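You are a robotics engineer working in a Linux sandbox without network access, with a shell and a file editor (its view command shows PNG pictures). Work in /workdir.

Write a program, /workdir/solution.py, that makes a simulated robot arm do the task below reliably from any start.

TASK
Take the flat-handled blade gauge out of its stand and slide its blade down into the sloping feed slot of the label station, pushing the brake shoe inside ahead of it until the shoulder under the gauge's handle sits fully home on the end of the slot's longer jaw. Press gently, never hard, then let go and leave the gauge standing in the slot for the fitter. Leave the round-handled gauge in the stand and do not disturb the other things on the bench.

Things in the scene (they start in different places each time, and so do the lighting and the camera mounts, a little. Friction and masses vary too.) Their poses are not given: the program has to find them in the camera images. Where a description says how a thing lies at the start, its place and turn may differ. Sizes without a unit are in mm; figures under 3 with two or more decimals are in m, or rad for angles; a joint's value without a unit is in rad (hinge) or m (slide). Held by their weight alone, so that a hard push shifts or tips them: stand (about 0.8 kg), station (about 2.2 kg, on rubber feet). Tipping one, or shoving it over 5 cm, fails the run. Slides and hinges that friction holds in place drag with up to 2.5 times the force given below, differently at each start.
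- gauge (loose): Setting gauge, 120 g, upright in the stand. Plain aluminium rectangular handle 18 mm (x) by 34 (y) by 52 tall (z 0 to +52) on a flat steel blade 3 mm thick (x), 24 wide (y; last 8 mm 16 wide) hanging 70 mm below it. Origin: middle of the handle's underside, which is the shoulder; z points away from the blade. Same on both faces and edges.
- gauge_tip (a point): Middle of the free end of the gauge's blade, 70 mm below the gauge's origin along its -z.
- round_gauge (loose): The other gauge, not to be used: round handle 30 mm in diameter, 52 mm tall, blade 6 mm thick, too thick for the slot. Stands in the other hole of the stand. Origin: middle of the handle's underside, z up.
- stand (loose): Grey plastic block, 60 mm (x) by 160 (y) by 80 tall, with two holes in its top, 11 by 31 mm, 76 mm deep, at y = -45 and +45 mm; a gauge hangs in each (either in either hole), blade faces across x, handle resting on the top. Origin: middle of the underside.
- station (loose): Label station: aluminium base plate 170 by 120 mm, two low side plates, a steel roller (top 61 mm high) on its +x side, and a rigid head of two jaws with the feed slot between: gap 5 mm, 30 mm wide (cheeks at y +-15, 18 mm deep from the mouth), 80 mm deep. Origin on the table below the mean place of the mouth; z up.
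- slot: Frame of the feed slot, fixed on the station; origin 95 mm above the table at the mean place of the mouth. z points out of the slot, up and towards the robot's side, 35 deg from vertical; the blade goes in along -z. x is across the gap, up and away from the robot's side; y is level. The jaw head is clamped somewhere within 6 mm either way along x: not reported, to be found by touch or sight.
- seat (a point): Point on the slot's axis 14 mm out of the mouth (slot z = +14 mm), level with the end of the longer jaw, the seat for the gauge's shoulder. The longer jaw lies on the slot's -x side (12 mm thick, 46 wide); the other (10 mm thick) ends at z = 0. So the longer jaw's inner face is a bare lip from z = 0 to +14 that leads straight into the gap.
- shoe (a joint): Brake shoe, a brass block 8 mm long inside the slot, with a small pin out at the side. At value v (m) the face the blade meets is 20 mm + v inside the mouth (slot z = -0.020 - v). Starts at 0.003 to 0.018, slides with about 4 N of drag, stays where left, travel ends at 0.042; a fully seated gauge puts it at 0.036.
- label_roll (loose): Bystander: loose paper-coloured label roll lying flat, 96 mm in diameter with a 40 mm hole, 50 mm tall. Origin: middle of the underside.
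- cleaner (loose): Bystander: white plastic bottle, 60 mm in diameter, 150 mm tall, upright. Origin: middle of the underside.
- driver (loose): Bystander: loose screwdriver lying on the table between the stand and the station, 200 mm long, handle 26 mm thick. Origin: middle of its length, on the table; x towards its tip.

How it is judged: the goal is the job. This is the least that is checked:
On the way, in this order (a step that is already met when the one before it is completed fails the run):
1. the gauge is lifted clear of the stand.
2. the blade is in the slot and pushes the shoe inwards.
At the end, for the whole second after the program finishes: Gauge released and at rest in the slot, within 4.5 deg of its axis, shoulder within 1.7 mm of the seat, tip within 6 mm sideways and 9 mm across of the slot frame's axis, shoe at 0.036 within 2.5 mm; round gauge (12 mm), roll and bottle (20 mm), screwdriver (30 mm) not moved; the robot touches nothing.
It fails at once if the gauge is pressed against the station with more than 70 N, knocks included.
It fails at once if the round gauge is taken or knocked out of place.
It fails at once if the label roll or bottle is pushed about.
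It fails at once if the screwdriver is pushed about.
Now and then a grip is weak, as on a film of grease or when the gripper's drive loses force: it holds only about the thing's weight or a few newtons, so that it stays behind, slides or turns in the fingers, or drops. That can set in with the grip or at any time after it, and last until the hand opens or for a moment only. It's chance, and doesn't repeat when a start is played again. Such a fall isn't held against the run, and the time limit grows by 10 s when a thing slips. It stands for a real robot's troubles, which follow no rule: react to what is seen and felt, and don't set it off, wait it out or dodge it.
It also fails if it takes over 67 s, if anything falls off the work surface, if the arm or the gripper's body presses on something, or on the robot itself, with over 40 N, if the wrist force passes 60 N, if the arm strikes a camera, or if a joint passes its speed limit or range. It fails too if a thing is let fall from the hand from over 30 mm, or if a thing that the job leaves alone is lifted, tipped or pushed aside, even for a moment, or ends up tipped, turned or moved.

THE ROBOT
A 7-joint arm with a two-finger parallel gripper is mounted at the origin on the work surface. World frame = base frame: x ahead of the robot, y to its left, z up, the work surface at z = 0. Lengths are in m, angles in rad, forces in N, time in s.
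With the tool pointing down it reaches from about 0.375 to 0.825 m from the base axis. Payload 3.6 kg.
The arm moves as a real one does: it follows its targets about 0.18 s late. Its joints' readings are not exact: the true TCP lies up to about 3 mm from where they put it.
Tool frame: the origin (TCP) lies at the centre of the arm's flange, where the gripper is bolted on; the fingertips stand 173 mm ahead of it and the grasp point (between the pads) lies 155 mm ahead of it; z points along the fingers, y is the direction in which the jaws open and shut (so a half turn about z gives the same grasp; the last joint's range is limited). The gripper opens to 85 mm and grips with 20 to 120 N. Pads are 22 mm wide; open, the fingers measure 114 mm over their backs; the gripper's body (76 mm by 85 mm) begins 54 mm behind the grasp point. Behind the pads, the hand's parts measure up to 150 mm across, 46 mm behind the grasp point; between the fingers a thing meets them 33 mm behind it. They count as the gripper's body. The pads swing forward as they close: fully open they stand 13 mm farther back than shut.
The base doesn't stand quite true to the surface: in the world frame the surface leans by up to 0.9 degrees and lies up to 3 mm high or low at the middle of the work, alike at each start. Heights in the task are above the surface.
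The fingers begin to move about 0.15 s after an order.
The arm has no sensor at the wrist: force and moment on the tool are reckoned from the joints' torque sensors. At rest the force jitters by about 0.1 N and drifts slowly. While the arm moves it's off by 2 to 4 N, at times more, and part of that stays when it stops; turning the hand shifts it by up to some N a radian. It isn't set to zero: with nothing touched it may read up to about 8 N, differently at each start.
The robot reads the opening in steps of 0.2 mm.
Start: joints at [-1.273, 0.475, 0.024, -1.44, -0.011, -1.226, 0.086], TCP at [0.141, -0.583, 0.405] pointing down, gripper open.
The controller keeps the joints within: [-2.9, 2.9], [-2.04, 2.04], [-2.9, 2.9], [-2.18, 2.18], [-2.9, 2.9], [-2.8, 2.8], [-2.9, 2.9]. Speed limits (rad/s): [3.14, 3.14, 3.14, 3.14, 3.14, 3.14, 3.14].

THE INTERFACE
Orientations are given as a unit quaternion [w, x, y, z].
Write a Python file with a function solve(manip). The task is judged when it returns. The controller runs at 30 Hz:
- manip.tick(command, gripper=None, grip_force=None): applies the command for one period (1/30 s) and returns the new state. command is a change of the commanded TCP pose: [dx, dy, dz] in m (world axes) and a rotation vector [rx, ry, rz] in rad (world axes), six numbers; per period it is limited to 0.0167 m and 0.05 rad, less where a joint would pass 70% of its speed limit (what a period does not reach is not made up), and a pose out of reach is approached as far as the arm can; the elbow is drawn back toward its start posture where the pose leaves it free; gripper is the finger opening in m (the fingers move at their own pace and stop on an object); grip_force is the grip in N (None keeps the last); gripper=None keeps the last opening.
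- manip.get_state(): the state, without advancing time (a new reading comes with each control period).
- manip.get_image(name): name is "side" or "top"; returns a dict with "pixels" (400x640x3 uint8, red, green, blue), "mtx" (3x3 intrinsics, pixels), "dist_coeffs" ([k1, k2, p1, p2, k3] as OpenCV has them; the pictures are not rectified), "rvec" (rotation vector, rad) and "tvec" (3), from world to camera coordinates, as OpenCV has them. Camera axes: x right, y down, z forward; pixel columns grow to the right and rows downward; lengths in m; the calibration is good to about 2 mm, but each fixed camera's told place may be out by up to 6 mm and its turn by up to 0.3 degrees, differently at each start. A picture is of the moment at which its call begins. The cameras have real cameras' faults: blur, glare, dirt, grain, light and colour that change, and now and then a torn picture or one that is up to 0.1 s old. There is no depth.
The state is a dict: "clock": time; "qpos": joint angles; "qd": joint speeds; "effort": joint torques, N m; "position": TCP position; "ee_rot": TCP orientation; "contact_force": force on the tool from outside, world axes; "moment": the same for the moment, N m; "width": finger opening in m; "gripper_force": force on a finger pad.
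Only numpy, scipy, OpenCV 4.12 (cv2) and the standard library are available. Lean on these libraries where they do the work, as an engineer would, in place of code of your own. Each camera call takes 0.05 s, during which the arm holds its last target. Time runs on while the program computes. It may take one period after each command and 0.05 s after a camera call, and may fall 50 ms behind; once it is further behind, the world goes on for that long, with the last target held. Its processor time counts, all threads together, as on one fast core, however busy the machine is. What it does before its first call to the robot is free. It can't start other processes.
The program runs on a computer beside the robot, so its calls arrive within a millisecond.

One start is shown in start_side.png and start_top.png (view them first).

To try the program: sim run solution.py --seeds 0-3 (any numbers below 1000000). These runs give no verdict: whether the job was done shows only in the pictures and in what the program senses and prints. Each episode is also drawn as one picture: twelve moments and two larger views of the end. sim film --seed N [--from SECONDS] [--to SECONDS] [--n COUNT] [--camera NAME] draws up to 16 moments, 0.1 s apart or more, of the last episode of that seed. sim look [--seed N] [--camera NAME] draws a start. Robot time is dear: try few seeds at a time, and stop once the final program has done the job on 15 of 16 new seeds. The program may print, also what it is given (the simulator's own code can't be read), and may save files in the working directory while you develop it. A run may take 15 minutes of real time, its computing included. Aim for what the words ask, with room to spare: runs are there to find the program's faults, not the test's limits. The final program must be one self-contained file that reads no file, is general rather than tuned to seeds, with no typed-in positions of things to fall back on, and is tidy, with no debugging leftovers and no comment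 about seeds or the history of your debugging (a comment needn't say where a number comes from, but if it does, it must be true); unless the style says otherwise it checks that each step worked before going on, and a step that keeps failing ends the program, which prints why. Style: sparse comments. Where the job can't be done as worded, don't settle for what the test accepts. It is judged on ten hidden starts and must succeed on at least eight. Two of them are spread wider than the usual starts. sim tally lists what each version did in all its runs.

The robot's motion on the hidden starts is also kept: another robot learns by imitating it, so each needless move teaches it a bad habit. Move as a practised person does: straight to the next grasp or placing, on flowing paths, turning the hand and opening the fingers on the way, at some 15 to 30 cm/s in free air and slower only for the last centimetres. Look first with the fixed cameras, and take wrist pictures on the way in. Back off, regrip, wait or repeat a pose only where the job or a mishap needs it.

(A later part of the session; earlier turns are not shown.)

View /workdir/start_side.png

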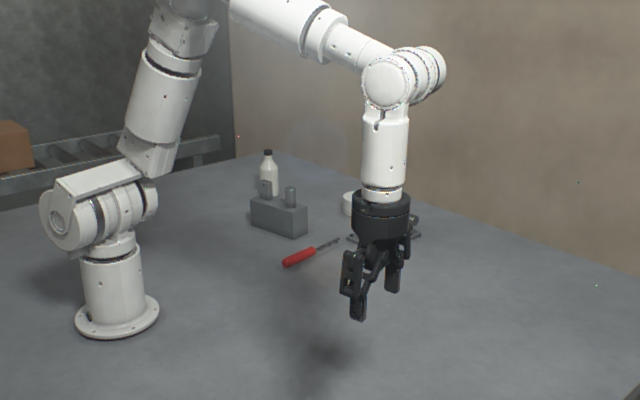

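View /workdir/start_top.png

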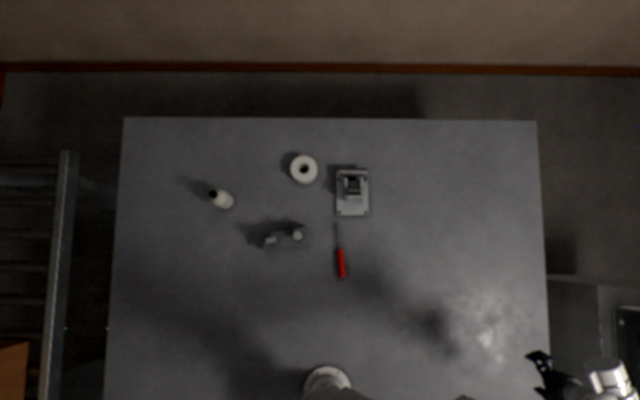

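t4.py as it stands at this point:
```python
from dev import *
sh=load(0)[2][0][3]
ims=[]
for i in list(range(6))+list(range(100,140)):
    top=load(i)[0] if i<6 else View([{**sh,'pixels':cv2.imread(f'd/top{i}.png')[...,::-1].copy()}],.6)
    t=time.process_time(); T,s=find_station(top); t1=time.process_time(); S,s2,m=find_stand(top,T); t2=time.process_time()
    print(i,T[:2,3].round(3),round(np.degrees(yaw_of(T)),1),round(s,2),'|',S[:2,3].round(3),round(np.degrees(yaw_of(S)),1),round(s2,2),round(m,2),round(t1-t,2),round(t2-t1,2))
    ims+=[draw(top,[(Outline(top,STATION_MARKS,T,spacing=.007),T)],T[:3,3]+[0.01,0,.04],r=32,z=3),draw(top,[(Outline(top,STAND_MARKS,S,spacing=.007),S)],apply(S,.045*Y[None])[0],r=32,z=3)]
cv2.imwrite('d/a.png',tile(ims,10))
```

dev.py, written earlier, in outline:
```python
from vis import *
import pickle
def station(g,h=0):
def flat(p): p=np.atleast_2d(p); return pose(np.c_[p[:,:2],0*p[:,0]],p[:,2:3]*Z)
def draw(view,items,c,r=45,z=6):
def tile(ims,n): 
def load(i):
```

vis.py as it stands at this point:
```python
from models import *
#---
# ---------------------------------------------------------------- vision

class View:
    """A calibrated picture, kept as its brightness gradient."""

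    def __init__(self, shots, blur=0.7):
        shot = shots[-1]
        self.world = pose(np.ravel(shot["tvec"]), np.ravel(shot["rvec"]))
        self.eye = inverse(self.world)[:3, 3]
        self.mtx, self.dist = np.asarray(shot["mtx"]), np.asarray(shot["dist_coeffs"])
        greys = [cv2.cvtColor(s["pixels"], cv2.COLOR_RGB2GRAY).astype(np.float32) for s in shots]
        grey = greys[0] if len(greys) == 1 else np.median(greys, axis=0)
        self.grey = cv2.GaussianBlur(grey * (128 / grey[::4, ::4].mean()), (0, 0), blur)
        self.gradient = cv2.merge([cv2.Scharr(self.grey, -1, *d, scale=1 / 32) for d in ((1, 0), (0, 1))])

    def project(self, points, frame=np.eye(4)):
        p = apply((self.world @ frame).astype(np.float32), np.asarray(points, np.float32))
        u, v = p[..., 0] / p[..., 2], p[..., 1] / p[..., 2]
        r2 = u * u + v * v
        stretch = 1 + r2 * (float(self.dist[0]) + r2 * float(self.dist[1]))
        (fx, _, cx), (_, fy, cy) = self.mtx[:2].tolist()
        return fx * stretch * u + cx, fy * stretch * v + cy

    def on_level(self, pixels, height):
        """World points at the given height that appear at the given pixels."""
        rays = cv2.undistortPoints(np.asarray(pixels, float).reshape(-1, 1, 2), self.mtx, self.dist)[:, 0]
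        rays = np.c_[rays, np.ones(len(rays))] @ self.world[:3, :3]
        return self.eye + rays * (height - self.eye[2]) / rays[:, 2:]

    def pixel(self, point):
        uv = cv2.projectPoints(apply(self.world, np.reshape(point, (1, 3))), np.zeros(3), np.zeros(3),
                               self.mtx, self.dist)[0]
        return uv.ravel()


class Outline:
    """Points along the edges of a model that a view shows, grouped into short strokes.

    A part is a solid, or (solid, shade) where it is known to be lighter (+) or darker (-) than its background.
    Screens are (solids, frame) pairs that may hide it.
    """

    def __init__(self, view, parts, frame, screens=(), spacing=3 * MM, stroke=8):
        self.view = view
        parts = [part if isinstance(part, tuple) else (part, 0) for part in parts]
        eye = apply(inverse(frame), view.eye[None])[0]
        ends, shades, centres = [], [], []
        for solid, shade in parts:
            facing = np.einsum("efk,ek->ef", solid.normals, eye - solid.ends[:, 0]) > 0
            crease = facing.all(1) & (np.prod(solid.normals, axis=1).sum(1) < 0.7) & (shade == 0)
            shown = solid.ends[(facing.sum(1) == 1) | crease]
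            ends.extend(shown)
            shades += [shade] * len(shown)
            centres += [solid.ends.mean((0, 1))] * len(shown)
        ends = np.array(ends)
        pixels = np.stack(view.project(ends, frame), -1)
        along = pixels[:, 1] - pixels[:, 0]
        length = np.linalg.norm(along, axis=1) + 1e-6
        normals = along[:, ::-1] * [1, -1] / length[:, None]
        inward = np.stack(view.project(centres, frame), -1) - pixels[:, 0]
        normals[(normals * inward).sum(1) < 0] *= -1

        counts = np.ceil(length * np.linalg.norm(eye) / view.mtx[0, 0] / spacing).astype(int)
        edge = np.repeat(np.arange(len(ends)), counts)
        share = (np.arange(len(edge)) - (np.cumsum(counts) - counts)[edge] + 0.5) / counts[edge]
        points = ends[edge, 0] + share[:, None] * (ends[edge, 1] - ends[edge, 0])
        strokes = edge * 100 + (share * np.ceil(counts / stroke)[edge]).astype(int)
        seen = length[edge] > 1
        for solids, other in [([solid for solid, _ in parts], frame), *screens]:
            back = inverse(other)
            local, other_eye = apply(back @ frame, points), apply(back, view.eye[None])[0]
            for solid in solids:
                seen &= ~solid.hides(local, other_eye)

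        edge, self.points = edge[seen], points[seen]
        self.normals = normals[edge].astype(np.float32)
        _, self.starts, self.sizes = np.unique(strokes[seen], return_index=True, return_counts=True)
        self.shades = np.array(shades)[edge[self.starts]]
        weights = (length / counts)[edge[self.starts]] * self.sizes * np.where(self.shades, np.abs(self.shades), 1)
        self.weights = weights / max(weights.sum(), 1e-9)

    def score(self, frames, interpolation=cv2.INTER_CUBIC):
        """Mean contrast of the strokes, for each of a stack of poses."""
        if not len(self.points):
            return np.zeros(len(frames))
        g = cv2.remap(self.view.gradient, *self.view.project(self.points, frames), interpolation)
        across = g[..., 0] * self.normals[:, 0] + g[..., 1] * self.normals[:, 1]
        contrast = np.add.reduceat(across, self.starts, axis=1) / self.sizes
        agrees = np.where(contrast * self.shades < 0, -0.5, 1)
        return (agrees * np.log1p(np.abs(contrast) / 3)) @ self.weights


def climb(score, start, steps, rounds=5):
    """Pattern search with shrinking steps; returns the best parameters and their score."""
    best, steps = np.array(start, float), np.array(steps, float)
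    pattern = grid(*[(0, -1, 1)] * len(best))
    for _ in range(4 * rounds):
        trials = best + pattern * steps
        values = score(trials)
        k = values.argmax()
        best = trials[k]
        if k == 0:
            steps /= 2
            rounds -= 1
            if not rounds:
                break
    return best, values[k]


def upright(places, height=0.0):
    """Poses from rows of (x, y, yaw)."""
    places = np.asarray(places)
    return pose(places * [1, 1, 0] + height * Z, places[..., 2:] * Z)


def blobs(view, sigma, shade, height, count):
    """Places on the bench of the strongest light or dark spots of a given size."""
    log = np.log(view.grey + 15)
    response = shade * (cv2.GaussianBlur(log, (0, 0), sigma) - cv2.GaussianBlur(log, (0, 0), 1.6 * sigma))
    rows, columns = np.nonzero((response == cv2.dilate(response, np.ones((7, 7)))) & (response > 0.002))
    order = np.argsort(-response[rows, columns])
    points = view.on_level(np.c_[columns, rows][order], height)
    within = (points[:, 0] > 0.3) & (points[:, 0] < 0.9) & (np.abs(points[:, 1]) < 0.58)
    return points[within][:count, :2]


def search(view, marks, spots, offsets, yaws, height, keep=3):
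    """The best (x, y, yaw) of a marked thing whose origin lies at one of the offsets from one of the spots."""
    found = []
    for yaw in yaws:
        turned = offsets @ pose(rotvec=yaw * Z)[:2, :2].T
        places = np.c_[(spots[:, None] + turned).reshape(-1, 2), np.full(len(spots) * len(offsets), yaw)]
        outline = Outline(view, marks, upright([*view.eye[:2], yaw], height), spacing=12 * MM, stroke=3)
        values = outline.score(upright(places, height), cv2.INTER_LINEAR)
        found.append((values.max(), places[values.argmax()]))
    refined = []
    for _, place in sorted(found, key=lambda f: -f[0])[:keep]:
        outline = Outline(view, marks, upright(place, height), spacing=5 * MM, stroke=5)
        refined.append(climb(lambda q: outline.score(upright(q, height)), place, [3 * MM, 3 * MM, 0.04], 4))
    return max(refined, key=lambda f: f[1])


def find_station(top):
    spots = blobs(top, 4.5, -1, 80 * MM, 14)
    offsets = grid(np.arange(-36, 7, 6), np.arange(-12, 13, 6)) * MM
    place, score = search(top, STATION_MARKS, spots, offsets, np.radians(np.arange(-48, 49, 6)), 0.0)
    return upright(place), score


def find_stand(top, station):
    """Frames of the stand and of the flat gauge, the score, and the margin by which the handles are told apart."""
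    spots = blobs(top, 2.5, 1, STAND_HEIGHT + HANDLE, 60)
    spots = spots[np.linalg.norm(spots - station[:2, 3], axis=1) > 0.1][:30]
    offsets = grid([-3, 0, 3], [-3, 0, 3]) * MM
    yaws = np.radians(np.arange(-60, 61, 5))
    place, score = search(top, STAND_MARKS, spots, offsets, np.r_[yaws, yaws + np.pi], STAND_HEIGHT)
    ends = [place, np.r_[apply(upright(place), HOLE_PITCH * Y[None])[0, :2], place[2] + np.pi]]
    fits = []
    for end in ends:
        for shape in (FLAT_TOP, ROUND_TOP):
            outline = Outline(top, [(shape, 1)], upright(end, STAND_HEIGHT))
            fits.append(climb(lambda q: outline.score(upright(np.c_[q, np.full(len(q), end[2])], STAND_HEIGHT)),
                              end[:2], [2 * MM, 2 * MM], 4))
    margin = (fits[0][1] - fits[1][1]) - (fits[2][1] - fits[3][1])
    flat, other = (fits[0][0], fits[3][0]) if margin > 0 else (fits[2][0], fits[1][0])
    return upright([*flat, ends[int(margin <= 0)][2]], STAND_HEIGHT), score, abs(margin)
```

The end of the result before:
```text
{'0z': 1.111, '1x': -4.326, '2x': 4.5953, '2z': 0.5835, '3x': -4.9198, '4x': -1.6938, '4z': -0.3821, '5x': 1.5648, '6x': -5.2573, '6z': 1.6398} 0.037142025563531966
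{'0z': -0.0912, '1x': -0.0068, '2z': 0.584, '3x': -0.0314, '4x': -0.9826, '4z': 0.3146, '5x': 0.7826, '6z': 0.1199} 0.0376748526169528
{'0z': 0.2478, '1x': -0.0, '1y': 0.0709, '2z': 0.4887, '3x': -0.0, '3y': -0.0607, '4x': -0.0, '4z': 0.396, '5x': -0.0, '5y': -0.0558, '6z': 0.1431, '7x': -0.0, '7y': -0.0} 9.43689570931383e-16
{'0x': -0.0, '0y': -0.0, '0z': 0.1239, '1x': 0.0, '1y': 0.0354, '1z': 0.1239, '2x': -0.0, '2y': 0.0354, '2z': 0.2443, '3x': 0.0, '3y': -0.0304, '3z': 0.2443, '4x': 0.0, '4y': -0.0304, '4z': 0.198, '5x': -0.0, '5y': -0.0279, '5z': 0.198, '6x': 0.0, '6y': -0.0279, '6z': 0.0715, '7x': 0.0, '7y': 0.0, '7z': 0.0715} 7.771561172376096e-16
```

```bash
cd /workdir; python - <<'E'
s=open('vis.py').read()
s=s.replace("grid(np.arange(-36, 7, 6), np.arange(-12, 13, 6)) * MM","grid(np.arange(-48, 43, 6), np.arange(-30, 31, 6)) * MM").replace("80 * MM, 14)","80 * MM, 10)")
a=s.index('def find_stand')
s=s[:a]+'''def handle_top(top, place):
    """Centre and elongation of an ellipse fitted to the top of a handle."""
    def frames(q):
        stretch = np.c_[q[:, 2:], np.ones((len(q), 2))]
        return upright(np.c_[q[:, :2], np.full(len(q), place[2])], STAND_HEIGHT) * stretch[:, None]

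    outline = Outline(top, [(ROUND_TOP, 1)], upright(place, STAND_HEIGHT))
    q, _ = climb(lambda q: outline.score(frames(q)), [*place[:2], 0.9, 1.1], [2 * MM, 2 * MM, 0.1, 0.1], 4)
    return q[:2], q[3] / q[2]


def find_stand(top, station):
    """The flat gauge's frame, its score, and how much more oblong its handle is than the other."""
    spots = blobs(top, 2.5, 1, STAND_HEIGHT + HANDLE, 60)
    spots = spots[np.linalg.norm(spots - station[:2, 3], axis=1) > 0.1][:30]
    offsets = grid([-3, 0, 3], [-3, 0, 3]) * MM
    yaws = np.radians(np.arange(-60, 61, 5))
    place, score = search(top, STAND_MARKS, spots, offsets, np.r_[yaws, yaws + np.pi], STAND_HEIGHT)
    other = np.r_[apply(upright(place), HOLE_PITCH * Y[None])[0, :2], place[2]]
    (disc, least), (flat, most) = sorted((handle_top(top, p) for p in (place, other)), key=lambda f: f[1])
    yaw = np.arctan2(*(disc - flat)[::-1]) - np.pi / 2
    return upright([*flat, yaw], STAND_HEIGHT), score, most / least


def shifted(frame, shifts, turns=0.0):
    """The frame moved by world shifts and turned about its own z."""
    frames = frame @ pose(np.zeros_like(shifts), np.multiply.outer(turns, Z))
    frames[..., :3, 3] += shifts
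    return frames


def align(view, parts, frame, screens=(), reach=16 * MM, turn=0.0):
    """Fit a model by shifting it across the line of sight and, if asked, turning it."""
    ray = frame[:3, 3] - view.eye
    across = np.linalg.svd(ray[None])[2][1:]

    def frames(q):
        return shifted(frame, q[..., :2] @ across, q[..., 2] if turn else 0.0)

    span = np.arange(-reach, reach + MM, 2 * MM)
    trials = grid(span, span, (-turn, 0, turn)) if turn else grid(span, span)
    coarse = Outline(view, parts, frame, screens, spacing=7 * MM, stroke=4)
    start = trials[coarse.score(frames(trials), cv2.INTER_LINEAR).argmax()]
    outline = Outline(view, parts, frames(start), screens)
    best, score = climb(lambda q: outline.score(frames(q)), start, [MM, MM, 0.012][:len(start)], 3)
    return frames(best), score


def sight_line(view, point, sigma):
    """A sighting as (point, information matrix): it says nothing along the ray."""
    ray = (point - view.eye) / np.linalg.norm(point - view.eye)
    return point, (np.eye(3) - np.outer(ray, ray)) / sigma ** 2


def level(height, sigma):
    return height * Z, np.outer(Z, Z) / sigma ** 2


def fuse(*sightings):
    return np.linalg.solve(sum(w for _, w in sightings), sum(w @ p for p, w in sightings))
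'''
open('vis.py','w').write(s)
s=open('models.py').read()
s+='''GRASP_POINT = 155 * MM
HAND_BODY = cylinder(37.5, (0, 45))
LINKAGE = [box((-30, 30), (-32, 32), (42, 80)), box((-19, 19), (-68, 68), (62, 105)),
           box((-14, 14), (-50, 50), (105, 134))]
WRIST = cylinder(42, (-180, 2), sides=8)


def fingers(width):
    half = width / 2 / MM
    tip = 173 - 13 * (half / 42.5) ** 2.5
    return [box((-11, 11), (side * half, side * (half + 8)), (tip - 45, tip)) for side in (1, -1)]

'''
open('models.py','w').write(s)
E
python t4.py | awk '{print}' | cut -c1-90
cat > t6.py <<'E'
from dev import *
def tcp(s): return pose(s['position'],Rotation.from_quat(s['ee_rot'],scalar_first=True).as_rotvec())
ims=[]
for i in range(6):
  top,_,o=load(i)
  T,s=find_station(top); S,s2,m=find_stand(top,T)
  for k in (1,5,8,9,11):
    v=View([o[k][3]],.6); H=tcp(o[k][2]); F=fingers(o[k][2]['width'])
    t=time.process_time()
    h,sh=align(v,[(x,-1) for x in F],H,[(LINKAGE,H)]); hb,sb=align(v,[(x,-1) for x in F+[HAND_BODY]],H,[(LINKAGE+[WRIST],H)])
    t1=time.process_time()
    ray=H[:3,3]-v.eye; a=np.cross(ray,Z); a/=np.linalg.norm(a); b=np.cross(a,ray); b/=np.linalg.norm(b); A=np.array([a,b])*1e3
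    out=f"{i} {k} hand {(A@(h-H)[:3,3]).round(1)} {sh:.2f} {(A@(hb-H)[:3,3]).round(1)} {sb:.2f}"
    if k>=8:
      scr=[(F+LINKAGE+[HAND_BODY,WRIST],H)]
      a,sa=align(v,STAND,S,scr+[(STATION,T)],turn=.03); t2=time.process_time(); b,sb=align(v,STATION,T,scr+[(STAND,S),(JAWS,T)],turn=.03); t3=time.process_time()
      out+=f" stand {(A@(a-S)[:3,3]).round(1)} {np.degrees(yaw_of(inverse(S)@a)):.1f} {sa:.2f} station {(A@(b-T)[:3,3]).round(1)} {np.degrees(yaw_of(inverse(T)@b)):.1f} {sb:.2f}  t {(t1-t)/2:.3f} {t2-t1:.3f} {t3-t2:.3f}"
    print(out)
  ims+=[draw(v,[(Outline(v,STAND,a),a)],apply(a,.045*Y[None])[0],r=45,z=5),draw(v,[(Outline(v,[(x,-1) for x in F+[HAND_BODY]],hb,[(LINKAGE+[WRIST],hb)]),hb)],apply(H,.09*Z[None])[0],r=45,z=5)]
cv2.imwrite('d/b.png',tile(ims,4))
E
python t6.py
```

View /workdir/d/b.png

```text
0 [0.551 0.203] -18.6 2.0 | [ 0.581 -0.038] -170.9 1.92 1.93 0.11 0.07
1 [ 0.54 -0.31] 17.7 2.05 | [0.66  0.098] -3.7 1.66 1.85 0.11 0.06
2 [0.65  0.172] -16.6 2.04 | [ 0.54 -0.23] -17.7 1.75 1.88 0.11 0.07
3 [ 0.589 -0.287] 4.3 1.4 | [0.581 0.174] 166.5 1.95 1.72 0.11 0.07
4 [0.593 0.136] -18.0 1.88 | [ 0.657 -0.265] -13.6 2.03 1.7 0.11 0.07
5 [ 0.578 -0.232] -8.9 1.63 | [0.675 0.231] 162.3 1.73 1.96 0.11 0.07
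100 [0.558 0.216] -17.1 2.31 | [ 0.607 -0.215] -162.8 2.01 1.78 0.11 0.06
101 [ 0.626 -0.23 ] 2.0 2.02 | [0.614 0.128] -5.9 1.66 1.78 0.11 0.07
102 [0.463 0.234] -7.1 1.68 | [ 0.537 -0.173] 3.1 1.85 1.43 0.11 0.06
103 [ 0.574 -0.156] 14.6 2.08 | [0.512 0.134] -172.6 1.77 1.8 0.11 0.06
104 [0.501 0.163] -15.7 2.07 | [ 0.573 -0.056] 175.4 2.29 1.85 0.1 0.06
105 [0.533 0.172] -1.1 1.55 | [ 0.59  -0.338] 0.3 1.67 1.76 0.11 0.06
106 [ 0.562 -0.242] 0.3 2.2 | [0.686 0.046] -10.9 2.37 1.92 0.11 0.07
107 [0.526 0.119] 8.9 1.95 | [ 0.589 -0.075] -160.6 1.85 1.75 0.11 0.06
108 [0.5   0.142] -8.0 2.4 | [ 0.618 -0.117] -166.1 2.08 1.75 0.11 0.06
109 [ 0.471 -0.152] -9.2 2.01 | [0.495 0.398] 178.4 1.69 1.82 0.12 0.07
110 [ 0.494 -0.155] -0.9 2.02 | [0.553 0.234] -172.6 1.73 1.91 0.12 0.07
111 [0.614 0.097] 6.6 2.08 | [ 0.507 -0.309] 19.3 2.5 1.57 0.12 0.07
112 [0.497 0.315] -20.3 2.04 | [ 0.494 -0.267] 169.5 2.18 1.82 0.12 0.07
113 [0.458 0.097] 4.3 1.83 | [ 0.663 -0.125] -13.5 1.85 1.91 0.12 0.07
114 [ 0.477 -0.331] 6.9 2.04 | [0.491 0.181] -1.9 2.28 2.01 0.11 0.07
115 [ 0.607 -0.328] 14.3 1.45 | [0.55  0.128] -3.0 2.05 1.71 0.11 0.06
116 [0.509 0.172] 20.0 0.93 | [ 0.643 -0.207] 3.0 1.62 1.82 0.11 0.06
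117 [0.666 0.232] -7.1 2.11 | [ 0.456 -0.083] 176.6 1.81 1.88 0.11 0.07
118 [ 0.663 -0.253] -10.3 1.3 | [0.619 0.274] 19.4 0.96 1.69 0.11 0.06
119 [0.637 0.125] -14.9 1.67 | [ 0.602 -0.296] -19.8 1.23 1.63 0.11 0.07
120 [0.541 0.085] 5.4 1.62 | [ 0.545 -0.305] -5.2 1.81 1.81 0.11 0.07
121 [0.517 0.191] 3.4 2.66 | [ 0.485 -0.127] -4.2 2.33 1.83 0.11 0.07
122 [0.502 0.216] -10.6 2.95 | [ 0.558 -0.235] -16.4 2.31 1.85 0.11 0.07
123 [ 0.504 -0.177] -12.6 1.6 | [0.531 0.184] -9.1 2.14 1.69 0.12 0.07
124 [ 0.679 -0.134] 9.7 2.05 | [0.643 0.239] 3.8 1.48 1.6 0.12 0.07
125 [0.688 0.142] -11.7 1.8 | [ 0.622 -0.302] 16.5 1.64 1.84 0.12 0.07
126 [0.586 0.159] 19.1 1.78 | [ 0.616 -0.169] -161.9 1.53 1.62 0.12 0.07
127 [0.531 0.27 ] 14.8 1.89 | [ 0.594 -0.249] 11.9 2.06 1.83 0.11 0.07
128 [ 0.485 -0.291] -4.3 2.03 | [0.539 0.126] 13.4 2.05 1.77 0.11 0.07
129 [ 0.597 -0.281] 16.9 2.24 | [0.629 0.181] -4.6 1.92 1.64 0.11 0.06
130 [ 0.674 -0.145] -5.1 1.44 | [0.571 0.117] -1.0 1.88 1.9 0.12 0.07
131 [0.58  0.127] -15.4 0.94 | [ 0.642 -0.322] 1.6 1.84 1.69 0.11 0.07
132 [ 0.642 -0.214] 16.9 1.73 | [0.488 0.231] -155.0 1.21 1.43 0.11 0.07
133 [0.542 0.144] 3.7 2.02 | [ 0.546 -0.346] 15.8 2.2 1.81 0.1 0.06
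134 [ 0.463 -0.15 ] 10.3 1.62 | [0.597 0.281] -174.0 1.99 1.79 0.11 0.07
135 [0.597 0.085] 19.7 1.78 | [ 0.439 -0.283] 0.5 1.92 1.91 0.11 0.06
136 [0.474 0.23 ] -4.9 2.0 | [ 0.642 -0.098] 168.9 1.76 1.69 0.11 0.06
137 [0.522 0.106] 5.4 2.26 | [ 0.479 -0.303] 174.5 1.82 1.84 0.11 0.06
138 [0.568 0.204] 18.0 1.92 | [ 0.565 -0.226] -12.4 1.78 1.82 0.1 0.06
139 [0.528 0.137] -19.1 2.03 | [ 0.688 -0.13 ] 167.1 1.8 1.81 0.1 0.07
0 1 hand [-0.  -3.8] 2.53 [ 0.3 -3.1] 2.06
0 5 hand [ 1.6 -1.7] 1.96 [ 1.8 -2. ] 1.91
0 8 hand [ 2.5 -3. ] 2.77 [ 2.5 -2.5] 2.24 stand [-3.5 -4.9] -0.7 1.89 station [-2.4 -0.6] 0.0 1.54  t 0.002 0.009 0.011
0 9 hand [ 2.7 -3.3] 2.76 [ 2.8 -2.3] 2.22 stand [-3.5 -4.9] -0.7 1.90 station [-2.6 -0.5] -0.2 1.54  t 0.002 0.009 0.011
0 11 hand [ 2.7 -3.5] 2.76 [ 2.8 -2. ] 2.22 stand [-3.5 -4.9] -0.7 1.90 station [-2.3 -0.3] -0.2 1.54  t 0.002 0.009 0.011
1 1 hand [ 2.3 -4.6] 2.23 [ 3.  -3.5] 1.70
1 5 hand [ 6.5 -8.9] 2.23 [ 6.6 -7.9] 1.95
1 8 hand [ 5.5 -5.1] 2.34 [ 5.3 -4.6] 2.07 stand [11.1 -7.4] 0.2 1.71 station [10.9 -4.5] 0.2 1.32  t 0.002 0.008 0.010
1 9 hand [ 6.3 -4.4] 2.32 [ 5.9 -4.1] 2.07 stand [11.1 -7.4] 0.2 1.67 station [10.9 -4.5] 0.5 1.29  t 0.003 0.008 0.010
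1 11 hand [ 6.1 -4.4] 2.31 [ 5.9 -4.1] 2.07 stand [11.1 -7.7] 0.2 1.68 station [10.9 -4.5] 0.5 1.30  t 0.003 0.008 0.010
2 1 hand [-1.1  4.5] 2.37 [-1.1  4.5] 1.67
2 5 hand [-0.2  5.8] 2.33 [-0.2  6.3] 1.82
2 8 hand [0.8 7.2] 2.72 [0.6 7.2] 1.86 stand [-6.5  5.9] -0.5 1.95 station [-6.8  6.8] 1.0 1.68  t 0.002 0.010 0.012
2 9 hand [0.5 7. ] 2.88 [0.5 7. ] 1.90 stand [-6.4  6.1] -0.3 1.93 station [-6.8  7.1] 1.5 1.71  t 0.003 0.010 0.011
2 11 hand [0.5 7. ] 2.87 [0.5 6.7] 1.90 stand [-6.4  6.1] -0.3 1.93 station [-6.8  7.1] 1.5 1.70  t 0.003 0.010 0.011
3 1 hand [-0.7 -1.4] 2.77 [-0.9 -1.1] 2.39
3 5 hand [ 1.  -1.9] 3.04 [ 1.  -1.9] 2.46
3 8 hand [ 3.  -3.1] 3.09 [ 2.7 -3.5] 2.40 stand [-0.9 -2.4] -0.7 2.22 station [-4.8  1. ] -1.4 1.84  t 0.003 0.009 0.011
3 9 hand [ 3.7 -3.9] 2.89 [ 2.9 -4. ] 2.30 stand [-0.1 -2.2] -1.4 2.22 station [-4.8  1. ] -1.4 1.84  t 0.003 0.010 0.011
3 11 hand [ 3.7 -3.9] 2.90 [ 2.9 -4.3] 2.29 stand [-0.9 -2.4] -0.7 2.22 station [-4.8  1. ] -1.4 1.85  t 0.003 0.009 0.010
4 1 hand [-1.3 -3.1] 2.53 [-1.  -2.9] 1.68
4 5 hand [-0.5 -1.9] 2.25 [-0.4 -1.5] 1.84
4 8 hand [-0.4 -1.2] 2.50 [-0.3 -0.7] 1.98 stand [ 1.6 -0.8] 1.0 1.53 station [-3.5  5.2] -0.9 1.59  t 0.002 0.009 0.011
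4 9 hand [-0.4 -1.2] 2.49 [-0.4 -1.5] 2.01 stand [ 1.3 -0.8] 0.9 1.65 station [-3.2  5.4] -1.0 1.60  t 0.002 0.009 0.012
4 11 hand [-0.3 -0.7] 2.49 [-0.3 -0.5] 2.04 stand [ 1.3 -0.8] 1.0 1.64 station [-3.7  5.5] -0.2 1.61  t 0.002 0.009 0.011
5 1 hand [-0.8  1.4] 2.42 [-0.8  1.6] 2.06
5 5 hand [-0.3  3.6] 2.57 [0.  4.3] 2.03
5 8 hand [0.2 6.3] 2.45 [0.4 5.7] 2.02 stand [-1.7  5.5] -1.0 1.82 station [-1.5  7. ] 0.2 1.47  t 0.002 0.008 0.011
5 9 hand [0.4 6. ] 2.44 [0.4 6.7] 1.97 stand [-1.5  5.3] -1.2 1.71 station [-1.9  7.1] 0.9 1.44  t 0.002 0.008 0.011
5 11 hand [0.6 6. ] 2.44 [0.4 6. ] 1.97 stand [-1.5  5.3] -1.2 1.71 station [-1.6  6.3] 2.1 1.44  t 0.002 0.008 0.012
```

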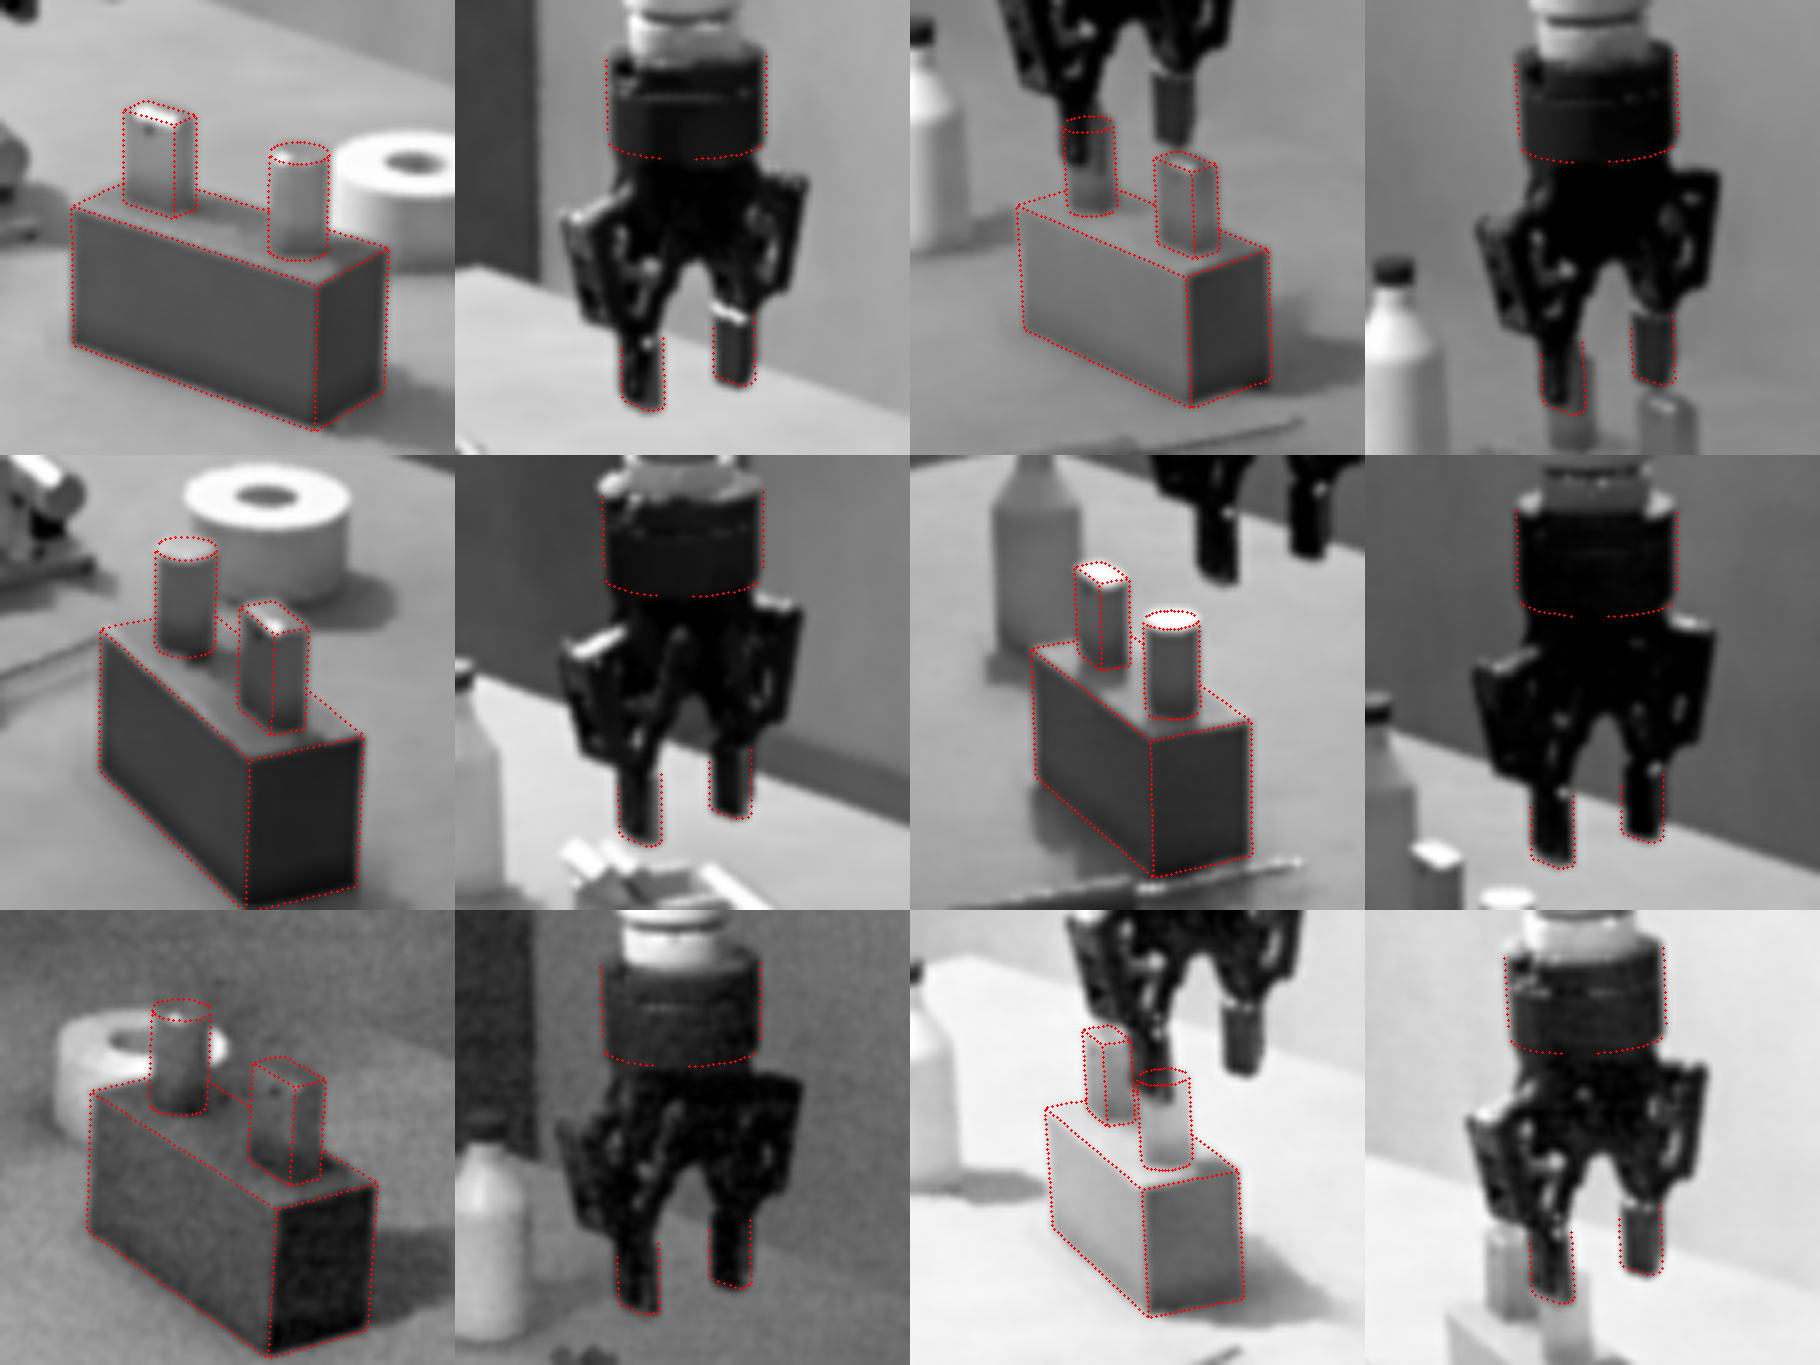

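```bash
cd /workdir; cat > t7.py <<'E'
from dev import *
ims=[]
sh=load(0)[2][0][3]
for i in list(range(6))+list(range(100,118)):
    top=load(i)[0] if i<6 else View([{**sh,'pixels':cv2.imread(f'd/top{i}.png')[...,::-1].copy()}],.6)
    im=draw(top,[(Outline(top,[cylinder(75,(9,10),sides=32)],np.eye(4),spacing=.01),np.eye(4))] if i<6 else [],[0.03,0,0],r=36,z=4); ims.append(im)
cv2.imwrite('d/a.png',tile(ims,6))
E
python t7.py
```

View /workdir/d/a.png

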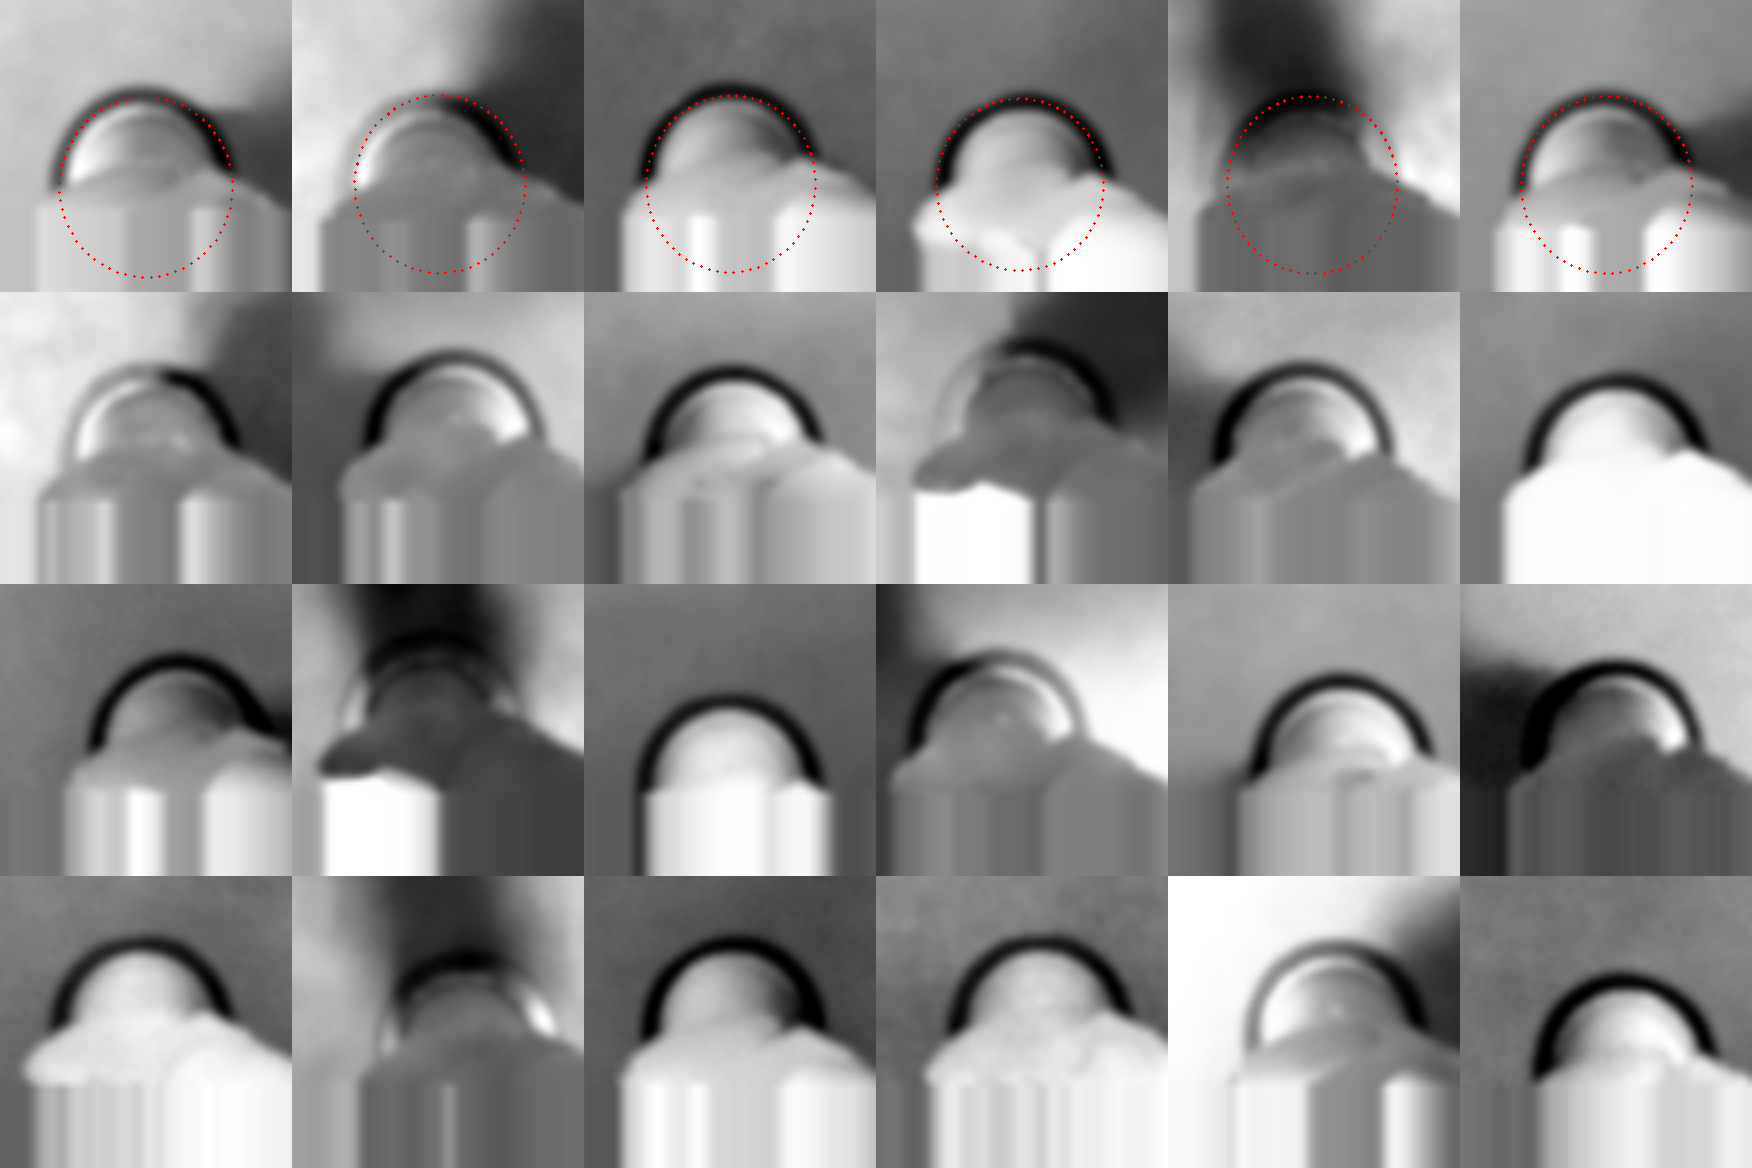

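```bash
cd /workdir; cat > t7.py <<'E'
from dev import *
def tcp(s): return pose(s['position'],Rotation.from_quat(s['ee_rot'],scalar_first=True).as_rotvec())
def base(top,ro,ri):
    scr=[([box((-200,22),(-200,200),(20,21))],np.eye(4))]
    o1=Outline(top,[(cylinder(ro,(5,5.5),sides=32),-1)],np.eye(4),scr); o2=Outline(top,[(cylinder(ri,(5,5.5),sides=32),1)],np.eye(4),scr)
    f=lambda q:o1.score(pose(np.c_[q,0*q[:,0]]))+o2.score(pose(np.c_[q,0*q[:,0]]))
    g=grid(*[np.arange(-14,15,2)*MM]*2); return climb(f,g[f(g).argmax()],[MM,MM],3)
L=[load(i) for i in range(6)]
for ro in (78,80,82,84,86): print(ro,[round(np.mean([base(l[0],ro,ri)[1] for l in L]),2) for ri in (64,66,68,70,72)])
for top,v,o in L:
    T,s=find_station(top); S,s2,m=find_stand(top,T)
    H=tcp(o[9][2]); F=fingers(.05); hb,_=align(v,[(x,-1) for x in F+[HAND_BODY]],H,[(LINKAGE+[WRIST],H)])
    ray=H[:3,3]-v.eye; a=np.cross(ray,Z); a/=np.linalg.norm(a); b=np.cross(a,ray); b/=np.linalg.norm(b); A=np.array([a,b])*1e3
    a,sa=align(v,STAND,S,turn=.03); b,sb=align(v,STATION,T,[(JAWS,T)],turn=.03)
    q,s=base(top,82,68); e=np.r_[q,0]
    print((q*1e3).round(1),round(s,2),'raw',(A@((a-S)-(hb-H))[:3,3]).round(1),'corr',(A@(((a-S)-(hb-H))[:3,3]+e)).round(1),(A@(((b-T)-(hb-H))[:3,3]+e)).round(1),S[:2,3].round(2),T[:2,3].round(2))
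E
python t7.py
```

```text
78 [np.float64(4.07), np.float64(4.02), np.float64(3.89), np.float64(3.64), np.float64(3.24)]
80 [np.float64(4.05), np.float64(4.08), np.float64(4.02), np.float64(3.87), np.float64(3.6)]
82 [np.float64(3.95), np.float64(4.04), np.float64(4.05), np.float64(3.98), np.float64(3.8)]
84 [np.float64(3.77), np.float64(3.93), np.float64(4.01), np.float64(4.0), np.float64(3.9)]
86 [np.float64(3.52), np.float64(3.73), np.float64(3.88), np.float64(3.94), np.float64(3.91)]
[-0.2  3.3] 4.43 raw [-6.1 -2.9] corr [-8.3 -2.4] [-7.5  2. ] [ 0.58 -0.04] [0.55 0.2 ]
[-6.  9.] 3.38 raw [ 5.2 -3.5] corr [-5.2 -2.9] [-5.4  0.3] [0.66 0.1 ] [ 0.54 -0.31]
[2.  0.2] 4.93 raw [-6.9 -0.9] corr [-5.5 -0.5] [-5.9  0.4] [ 0.54 -0.23] [0.65 0.17]
[-4.5 -4. ] 4.79 raw [-3.   1.8] corr [-3.7  0.6] [-8.4  3.8] [0.58 0.17] [ 0.59 -0.29]
[-3.8  0.8] 2.15 raw [1.7 0.2] corr [-1.7 -0.2] [-6.8  5.8] [ 0.66 -0.26] [0.59 0.14]
[-4.   2.3] 4.64 raw [-1.6 -0.8] corr [-6. -1.] [-6.5  0.9] [0.67 0.23] [ 0.58 -0.23]
```

```bash
cd /workdir; python - <<'E'
s=open('models.py').read()
a=s.index('GRASP_POINT')
s=s[:a]+'''# The hand's frame is the tool frame moved to the grasp point.
FLANGE = pose([0, 0, -155 * MM])
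HAND_BODY = cylinder(37.5, (0, 45), FLANGE)
HAND_BULK = [cylinder(42, (-180, 2), FLANGE, 8), box((-30, 30), (-32, 32), (42, 80), FLANGE),
             box((-19, 19), (-68, 68), (62, 105), FLANGE), box((-14, 14), (-50, 50), (105, 134), FLANGE)]
BASE_RING = [(cylinder(81, (5, 5.5), sides=32), -1), (cylinder(67, (5, 5.5), sides=32), 1)]
ARM_OVER_BASE = box((-200, 22), (-200, 200), (20, 21))


def fingers(width):
    half = width / 2 / MM
    tip = 18 - 13 * (half / 42.5) ** 2.5
    return [box((-11, 11), (side * half, side * (half + 8)), (tip - 45, tip)) for side in (1, -1)]

'''
open('models.py','w').write(s)
s=open('vis.py').read()
s=s.replace('''def shifted(''','''def base_offset(top):
    """How far from the origin the robot's base appears: the top camera's error."""
    rings = [Outline(top, [ring], np.eye(4), [([ARM_OVER_BASE], np.eye(4))]) for ring in BASE_RING]

    def score(q):
        return sum(ring.score(pose(np.c_[q, np.zeros(len(q))])) for ring in rings)

    trials = grid(*[np.arange(-14, 15, 2) * MM] * 2)
    return np.r_[climb(score, trials[score(trials).argmax()], [MM, MM], 3)[0], 0]


def shifted(''')
s+='''

class SideLook:
    """A side picture, with the camera's error taken from where the hand appears in it."""

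    def __init__(self, shot, hand, width):
        self.view = View([shot])
        pads = fingers(width)
        self.hand, _ = align(self.view, [(s, -1) for s in (*pads, HAND_BODY)], hand, [(HAND_BULK, hand)])
        self.error = self.hand[:3, 3] - hand[:3, 3]
        self.screens = [([*pads, HAND_BODY, *HAND_BULK], self.hand)]

    def locate(self, parts, frame, screens=(), **options):
        screens = [(solids, shifted(other, self.error)) for solids, other in screens]
        found, score = align(self.view, parts, shifted(frame, self.error), self.screens + screens, **options)
        return shifted(found, -self.error), score

    def gauge_in_hand(self, held, slide=8 * MM, swing=0.06):
        """The gauge's frame in the hand's, free to slide and swing between the pads."""
        def in_hand(q):
            return pose(q[..., :1] * X + q[..., 1:2] * Z, q[..., 2:] * Y) @ held

        span = np.arange(-slide, slide + MM, 2 * MM)
        trials = grid(span, span, np.arange(-swing, swing + 0.01, 0.02))
        coarse = Outline(self.view, GAUGE, self.hand @ held, self.screens, spacing=6 * MM, stroke=4)
        start = trials[coarse.score(self.hand @ in_hand(trials), cv2.INTER_LINEAR).argmax()]
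        outline = Outline(self.view, GAUGE, self.hand @ in_hand(start), self.screens)
        best, score = climb(lambda q: outline.score(self.hand @ in_hand(q)), start, [MM, MM, 0.01], 3)
        return in_hand(best), score
'''
open('vis.py','w').write(s)
E
cat > arm.py <<'E'
from vis import *
#---
# ---------------------------------------------------------------- motion

RATE = 30


def difference(goal, start):
    return np.r_[goal[:3, 3] - start[:3, 3], Rotation.from_matrix(goal[:3, :3] @ start[:3, :3].T).as_rotvec()]


def advanced(frame, change):
    moved = pose(rotvec=change[3:]) @ frame
    moved[:3, 3] = frame[:3, 3] + change[:3]
    return moved


class Arm:
    """Moves the hand's frame by smooth strokes; strokes that overlap in time add up to one flowing path."""

    def __init__(self, manip):
        self.manip = manip
        self.state = manip.get_state()
        self.target = self.hand
        self.queue = np.zeros((0, 6))
        self.forces = [np.array(self.state["contact_force"])]
        self.opening = None

    @property
    def hand(self):
        turn = Rotation.from_quat(self.state["ee_rot"], scalar_first=True)
        return pose(self.state["position"], turn.as_rotvec()) @ inverse(FLANGE)

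    @property
    def width(self):
        return self.state["width"]

    def force(self, periods=2):
        return np.mean(self.forces[-periods:], axis=0)

    def tick(self, shift=(0, 0, 0)):
        change = np.r_[shift, 0, 0, 0] + self.queue[:1].sum(0)
        self.queue = self.queue[1:]
        before, self.target = self.target, advanced(self.target, change)
        command = difference(self.target @ FLANGE, before @ FLANGE)
        self.state = self.manip.tick(command, gripper=self.opening, grip_force=GRIP_FORCE)
        self.forces.append(np.array(self.state["contact_force"]))

    def move(self, goal, speed=0.28, ramp=0.5, bow=(0, 0, 0)):
        """Start a stroke that makes the path end at the goal; bow bends it sideways at half way."""
        change = difference(goal, advanced(self.target, self.queue.sum(0)))
        duration = max(np.linalg.norm(change[:3]) / speed, np.linalg.norm(change[3:]) / TURN_SPEED)
        pace = np.convolve(np.ones(int(duration * RATE) + 1), np.hanning(int(ramp * RATE) + 2)[1:-1])
        share = np.r_[0, np.cumsum(pace)] / pace.sum()
        stroke = np.diff(np.outer(share, change) + np.outer(4 * share * (1 - share), np.r_[bow, 0, 0, 0]), axis=0)
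        self.queue = np.pad(self.queue, ((0, max(len(stroke) - len(self.queue), 0)), (0, 0)))
        self.queue[:len(stroke)] += stroke

    def run(self, until_left=0.0):
        while len(self.queue) > until_left * RATE:
            self.tick()

    def wait(self, duration):
        for _ in range(round(duration * RATE)):
            self.tick()

    def look(self):
        return SideLook(self.manip.get_image("side"), self.hand, self.width)


GRIP_FORCE = 110
TURN_SPEED = 0.9
E
cat > rec.py <<'E'
import pickle,numpy as np
class Rec:
    def __init__(s,m): s.m=m; s.log=[]; s.im=[]; s.notes={}; s.tag=''
    def get_state(s): return s.m.get_state()
    def tick(s,c,**k):
        st=s.m.tick(c,**k); s.log.append((s.tag,np.array(c),st)); return st
    def get_image(s,n):
        st=s.m.get_state(); r=s.m.get_image(n); s.im.append((n,s.tag,st,r)); return r
    def save(s):
        key='%.0f'%(1e6*abs(s.im[0][3]['tvec'][1])); print('key',key)
        pickle.dump(dict(log=s.log,im=s.im,notes=s.notes),open(f'/workdir/d/r_{key}.pkl','wb'))
E
cat > probe.py <<'E'
import sys; sys.path.insert(0,'/workdir')
from arm import *
from rec import Rec
np.set_printoptions(precision=1,suppress=True)
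def grip(pitch): return pose([0,0,.032],pitch*Y)@pose(rotvec=np.pi*X)
def solve(m):
    m=Rec(m)
    try: go(m)
    finally: m.save()
def go(m):
    arm=Arm(m)
    top=View([m.get_image('top') for _ in range(3)],.5)
    st,_=find_station(top); sd,_,_=find_stand(top,st); e=base_offset(top)
    st=shifted(st,-e); sd=shifted(sd,-e); flip=pose(rotvec=np.pi*Z*(sd[0,0]<0))
    G=grip(np.radians(25)); arm.opening=.058
    arm.move(shifted(sd@flip@G,.065*Z),bow=[.05,-.03,.02],ramp=.7); arm.run(.2)
    f=[]
    for k in range(3):
        L=arm.look(); f.append(L.locate(STAND,sd,[(STATION,st)],turn=.03)[0]); print('hand',L.error*1e3,(f[-1]-sd)[:3,3]*1e3); arm.wait(.1)
    p=fuse(sight_line(top,sd[:3,3],.0025),sight_line(L.view,np.median([x[:3,3] for x in f],0),.001),level(.08,.004))
    g=f[-1]@flip; g[:3,3]=p; print('gauge',p*1e3,(p-sd[:3,3])*1e3)
    m.tag='down'; arm.move(g@G,.12,.4); arm.run(.1); arm.opening=0.; m.tag='close'; arm.run(); arm.wait(.7); print('w',arm.width)
    m.notes.update(pick=arm.hand,g=g,G=G)
    m.tag='lift'; held=inverse(G); arm.move(shifted(g@G,.15*Z),.2,.4); arm.run(.2)
    slot=st@SLOT
    m.tag='carry'; arm.move(slot@pose([.011,0,.105])@G,bow=.02*Z); 
    L=arm.look(); h,s=L.gauge_in_hand(held); print('held',difference(G@h,np.eye(4))*1e3,s)
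    arm.run(.1); f=[]; hs=[]; m.tag='hover'
    for k in range(3):
        L=arm.look(); f.append(L.locate(STATION,st,[(JAWS,st),([BLOCK,ROUND_HANDLE],sd)],turn=.03)[0]); arm.tick(); h,s=L.gauge_in_hand(held); hs.append(h)
        print('hand',L.error*1e3,(f[-1]-st)[:3,3]*1e3,'held',difference(G@h,np.eye(4))*1e3,s); arm.tick()
    p=fuse(sight_line(top,st[:3,3],.0025),sight_line(L.view,np.median([x[:3,3] for x in f],0)-.003*Z,.001),level(p[2]-.08,.004))
    print('station',p*1e3,(p-st[:3,3])*1e3); st[:3,3]=p; slot=st@SLOT; R=slot[:3,:3]; m.notes.update(slot=slot)
    tip=lambda:(inverse(slot)@arm.hand@held@pose(-.07*Z))[:3,3]*1e3
    m.tag='in'; arm.move(slot@pose([.011,0,.077])@G,.06,.3); arm.run(); arm.wait(.3)
    def touch(tag,d,v,lim,F=5):
        m.tag=tag; f0=arm.force(5); d=R@d
        for i in range(int(lim/v*30)):
            arm.tick(d*v/30)
            if -(arm.force()-f0)@d>F: break
        t0=tip(); arm.wait(.4); print(tag,t0,tip(),(arm.force()-f0)@R); m.notes[tag]=arm.hand
    def rel(tag,d,v=.03):
        m.tag=tag; arm.move(shifted(arm.hand,R@d),v,.2); arm.run(); arm.wait(.3)
    touch('lip',-X,.012,.028); rel('back',.0015*X)
    touch('ins',-Z,.02,.021,8)
    touch('y+',Y,.008,.012); rel('b',-.002*Y); touch('y-',-Y,.008,.014); rel('b',.003*Y)
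    touch('seat',-Z,.025,.055,18)
    m.tag='open'; arm.opening=.058; arm.wait(.6); arm.move(shifted(arm.target,-.07*arm.target[:3,2]),.15); arm.run(); arm.wait(.2); arm.look(); m.get_image('top')
E
sim run probe.py --seeds 0-1 --film
```

```text
seed 0: ran (22.56 s, 0.12 s of it while the program computed)
  peaks (forces smoothed over 0.04 s; joint_speed as a share of its limit): {'wrist_N': 34.19, 'joint_speed': 0.39}
  printed:
    hand [ 0.3 -3.1 -6.1] [-4.8  5.7  2.4]
    hand [ 0.4 -3.1 -5.8] [-4.6  5.3  1.9]
    hand [ 0.2 -2.9 -5.8] [-4.6  5.3  2.1]
    gauge [575.7 -37.2  82.3] [-4.5  4.1  2.3]
    w 0.032751999999999996
    held [ 1.9  0.   2.9 -0.  25.  -0. ] 2.0294591953060683
    hand [ 3.  -3.2 -3.3] [-5.3  5.9  4.1] held [-4.8  0.   2.9 -0.  10.  -0. ] 2.0473797069523085
    hand [ 2.7 -3.1 -4. ] [-5.3  5.9  4.1] held [ -1.5   0.    3.5   0.  -40.    0. ] 2.0228908941875434
    hand [ 2.5 -2.9 -3.7] [-5.2  5.7  3.8] held [ -1.5   0.    3.2   0.  -37.5   0. ] 2.03748390057651
    station [544.6 203.5   1.9] [-5.5  3.7  1.9]
    lip [ 0.5 -2.9  5.8] [ 0.2 -3.2  5.9] [9.1 2.  0.6]
    ins [  1.3  -4.5 -10.9] [  1.4  -4.2 -14.4] [-1.  -0.1  0.6]
    y+ [  3.1   0.2 -15.6] [  3.2   0.2 -15.6] [-3.3 -7.   2.7]
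    y- [  3.5  -6.4 -15.5] [  3.6  -6.6 -15.2] [-3.6  8.4 -1.6]
    seat [  3.7  -5.  -52.5] [  6.5  -2.8 -55.1] [ 6.6 -6.7 34.5]
    key 603697
seed 1: ran (23.27 s, 0.14 s of it while the program computed)
  peaks (forces smoothed over 0.04 s; joint_speed as a share of its limit): {'wrist_N': 45.7, 'joint_speed': 0.3}
  printed:
    hand [ 4.5 -7.6 -8.1] [-4.6  5.1  1.8]
    hand [ 4.7 -7.7 -8.1] [-4.7  5.2  1.8]
    hand [ 4.6 -7.5 -7.9] [-4.7  5.   1.5]
    gauge [660.9  92.6  82.1] [-4.6  3.7  2.1]
    w 0.032751999999999996
    held [ -0.9   0.    2.9   0.  -17.5   0. ] 1.6604535467628343
    hand [ 1.8 -3.8 -2.9] [-2.2  2.5 -0.1] held [ 1.6 -0.  -6.5 -0.  55.  -0. ] 1.1704587865007288
    hand [ 1.7 -3.6 -2.6] [-2.1  2.3 -0.4] held [  4.9  -0.   -5.4  -0.  110.   -0. ] 1.1266385009117967
    hand [ 1.8 -3.9 -2.9] [-2.2  2.5 -0.1] held [  5.4  -0.   -6.3  -0.  122.5  -0. ] 1.1999529414026928
    station [ 541.7 -317.5   -1.9] [-2.9  1.3 -1.9]
    lip [3.7 1.7 4.1] [3.  1.1 4.2] [10.2  1.4 -2.2]
    ins [  4.    0.  -12.6] [  4.   -0.8 -15.7] [-5.   2.7 -3.3]
    y+ [  4.5   2.8 -15.8] [  3.9   2.8 -14.7] [ 0.7 -8.4  0.1]
    y- [  5.5  -3.8 -15.9] [  4.8  -4.  -15.9] [ 3.6 11.8  0.9]
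    seat [  2.9  -4.  -47. ] [  2.6  -4.7 -47.3] [11.2 11.9 42. ]
    key 599527
seed 0 drawn, picture: /workdir/pics/film_10_0.png
seed 1 drawn, picture: /workdir/pics/film_10_1.png
2 run
```

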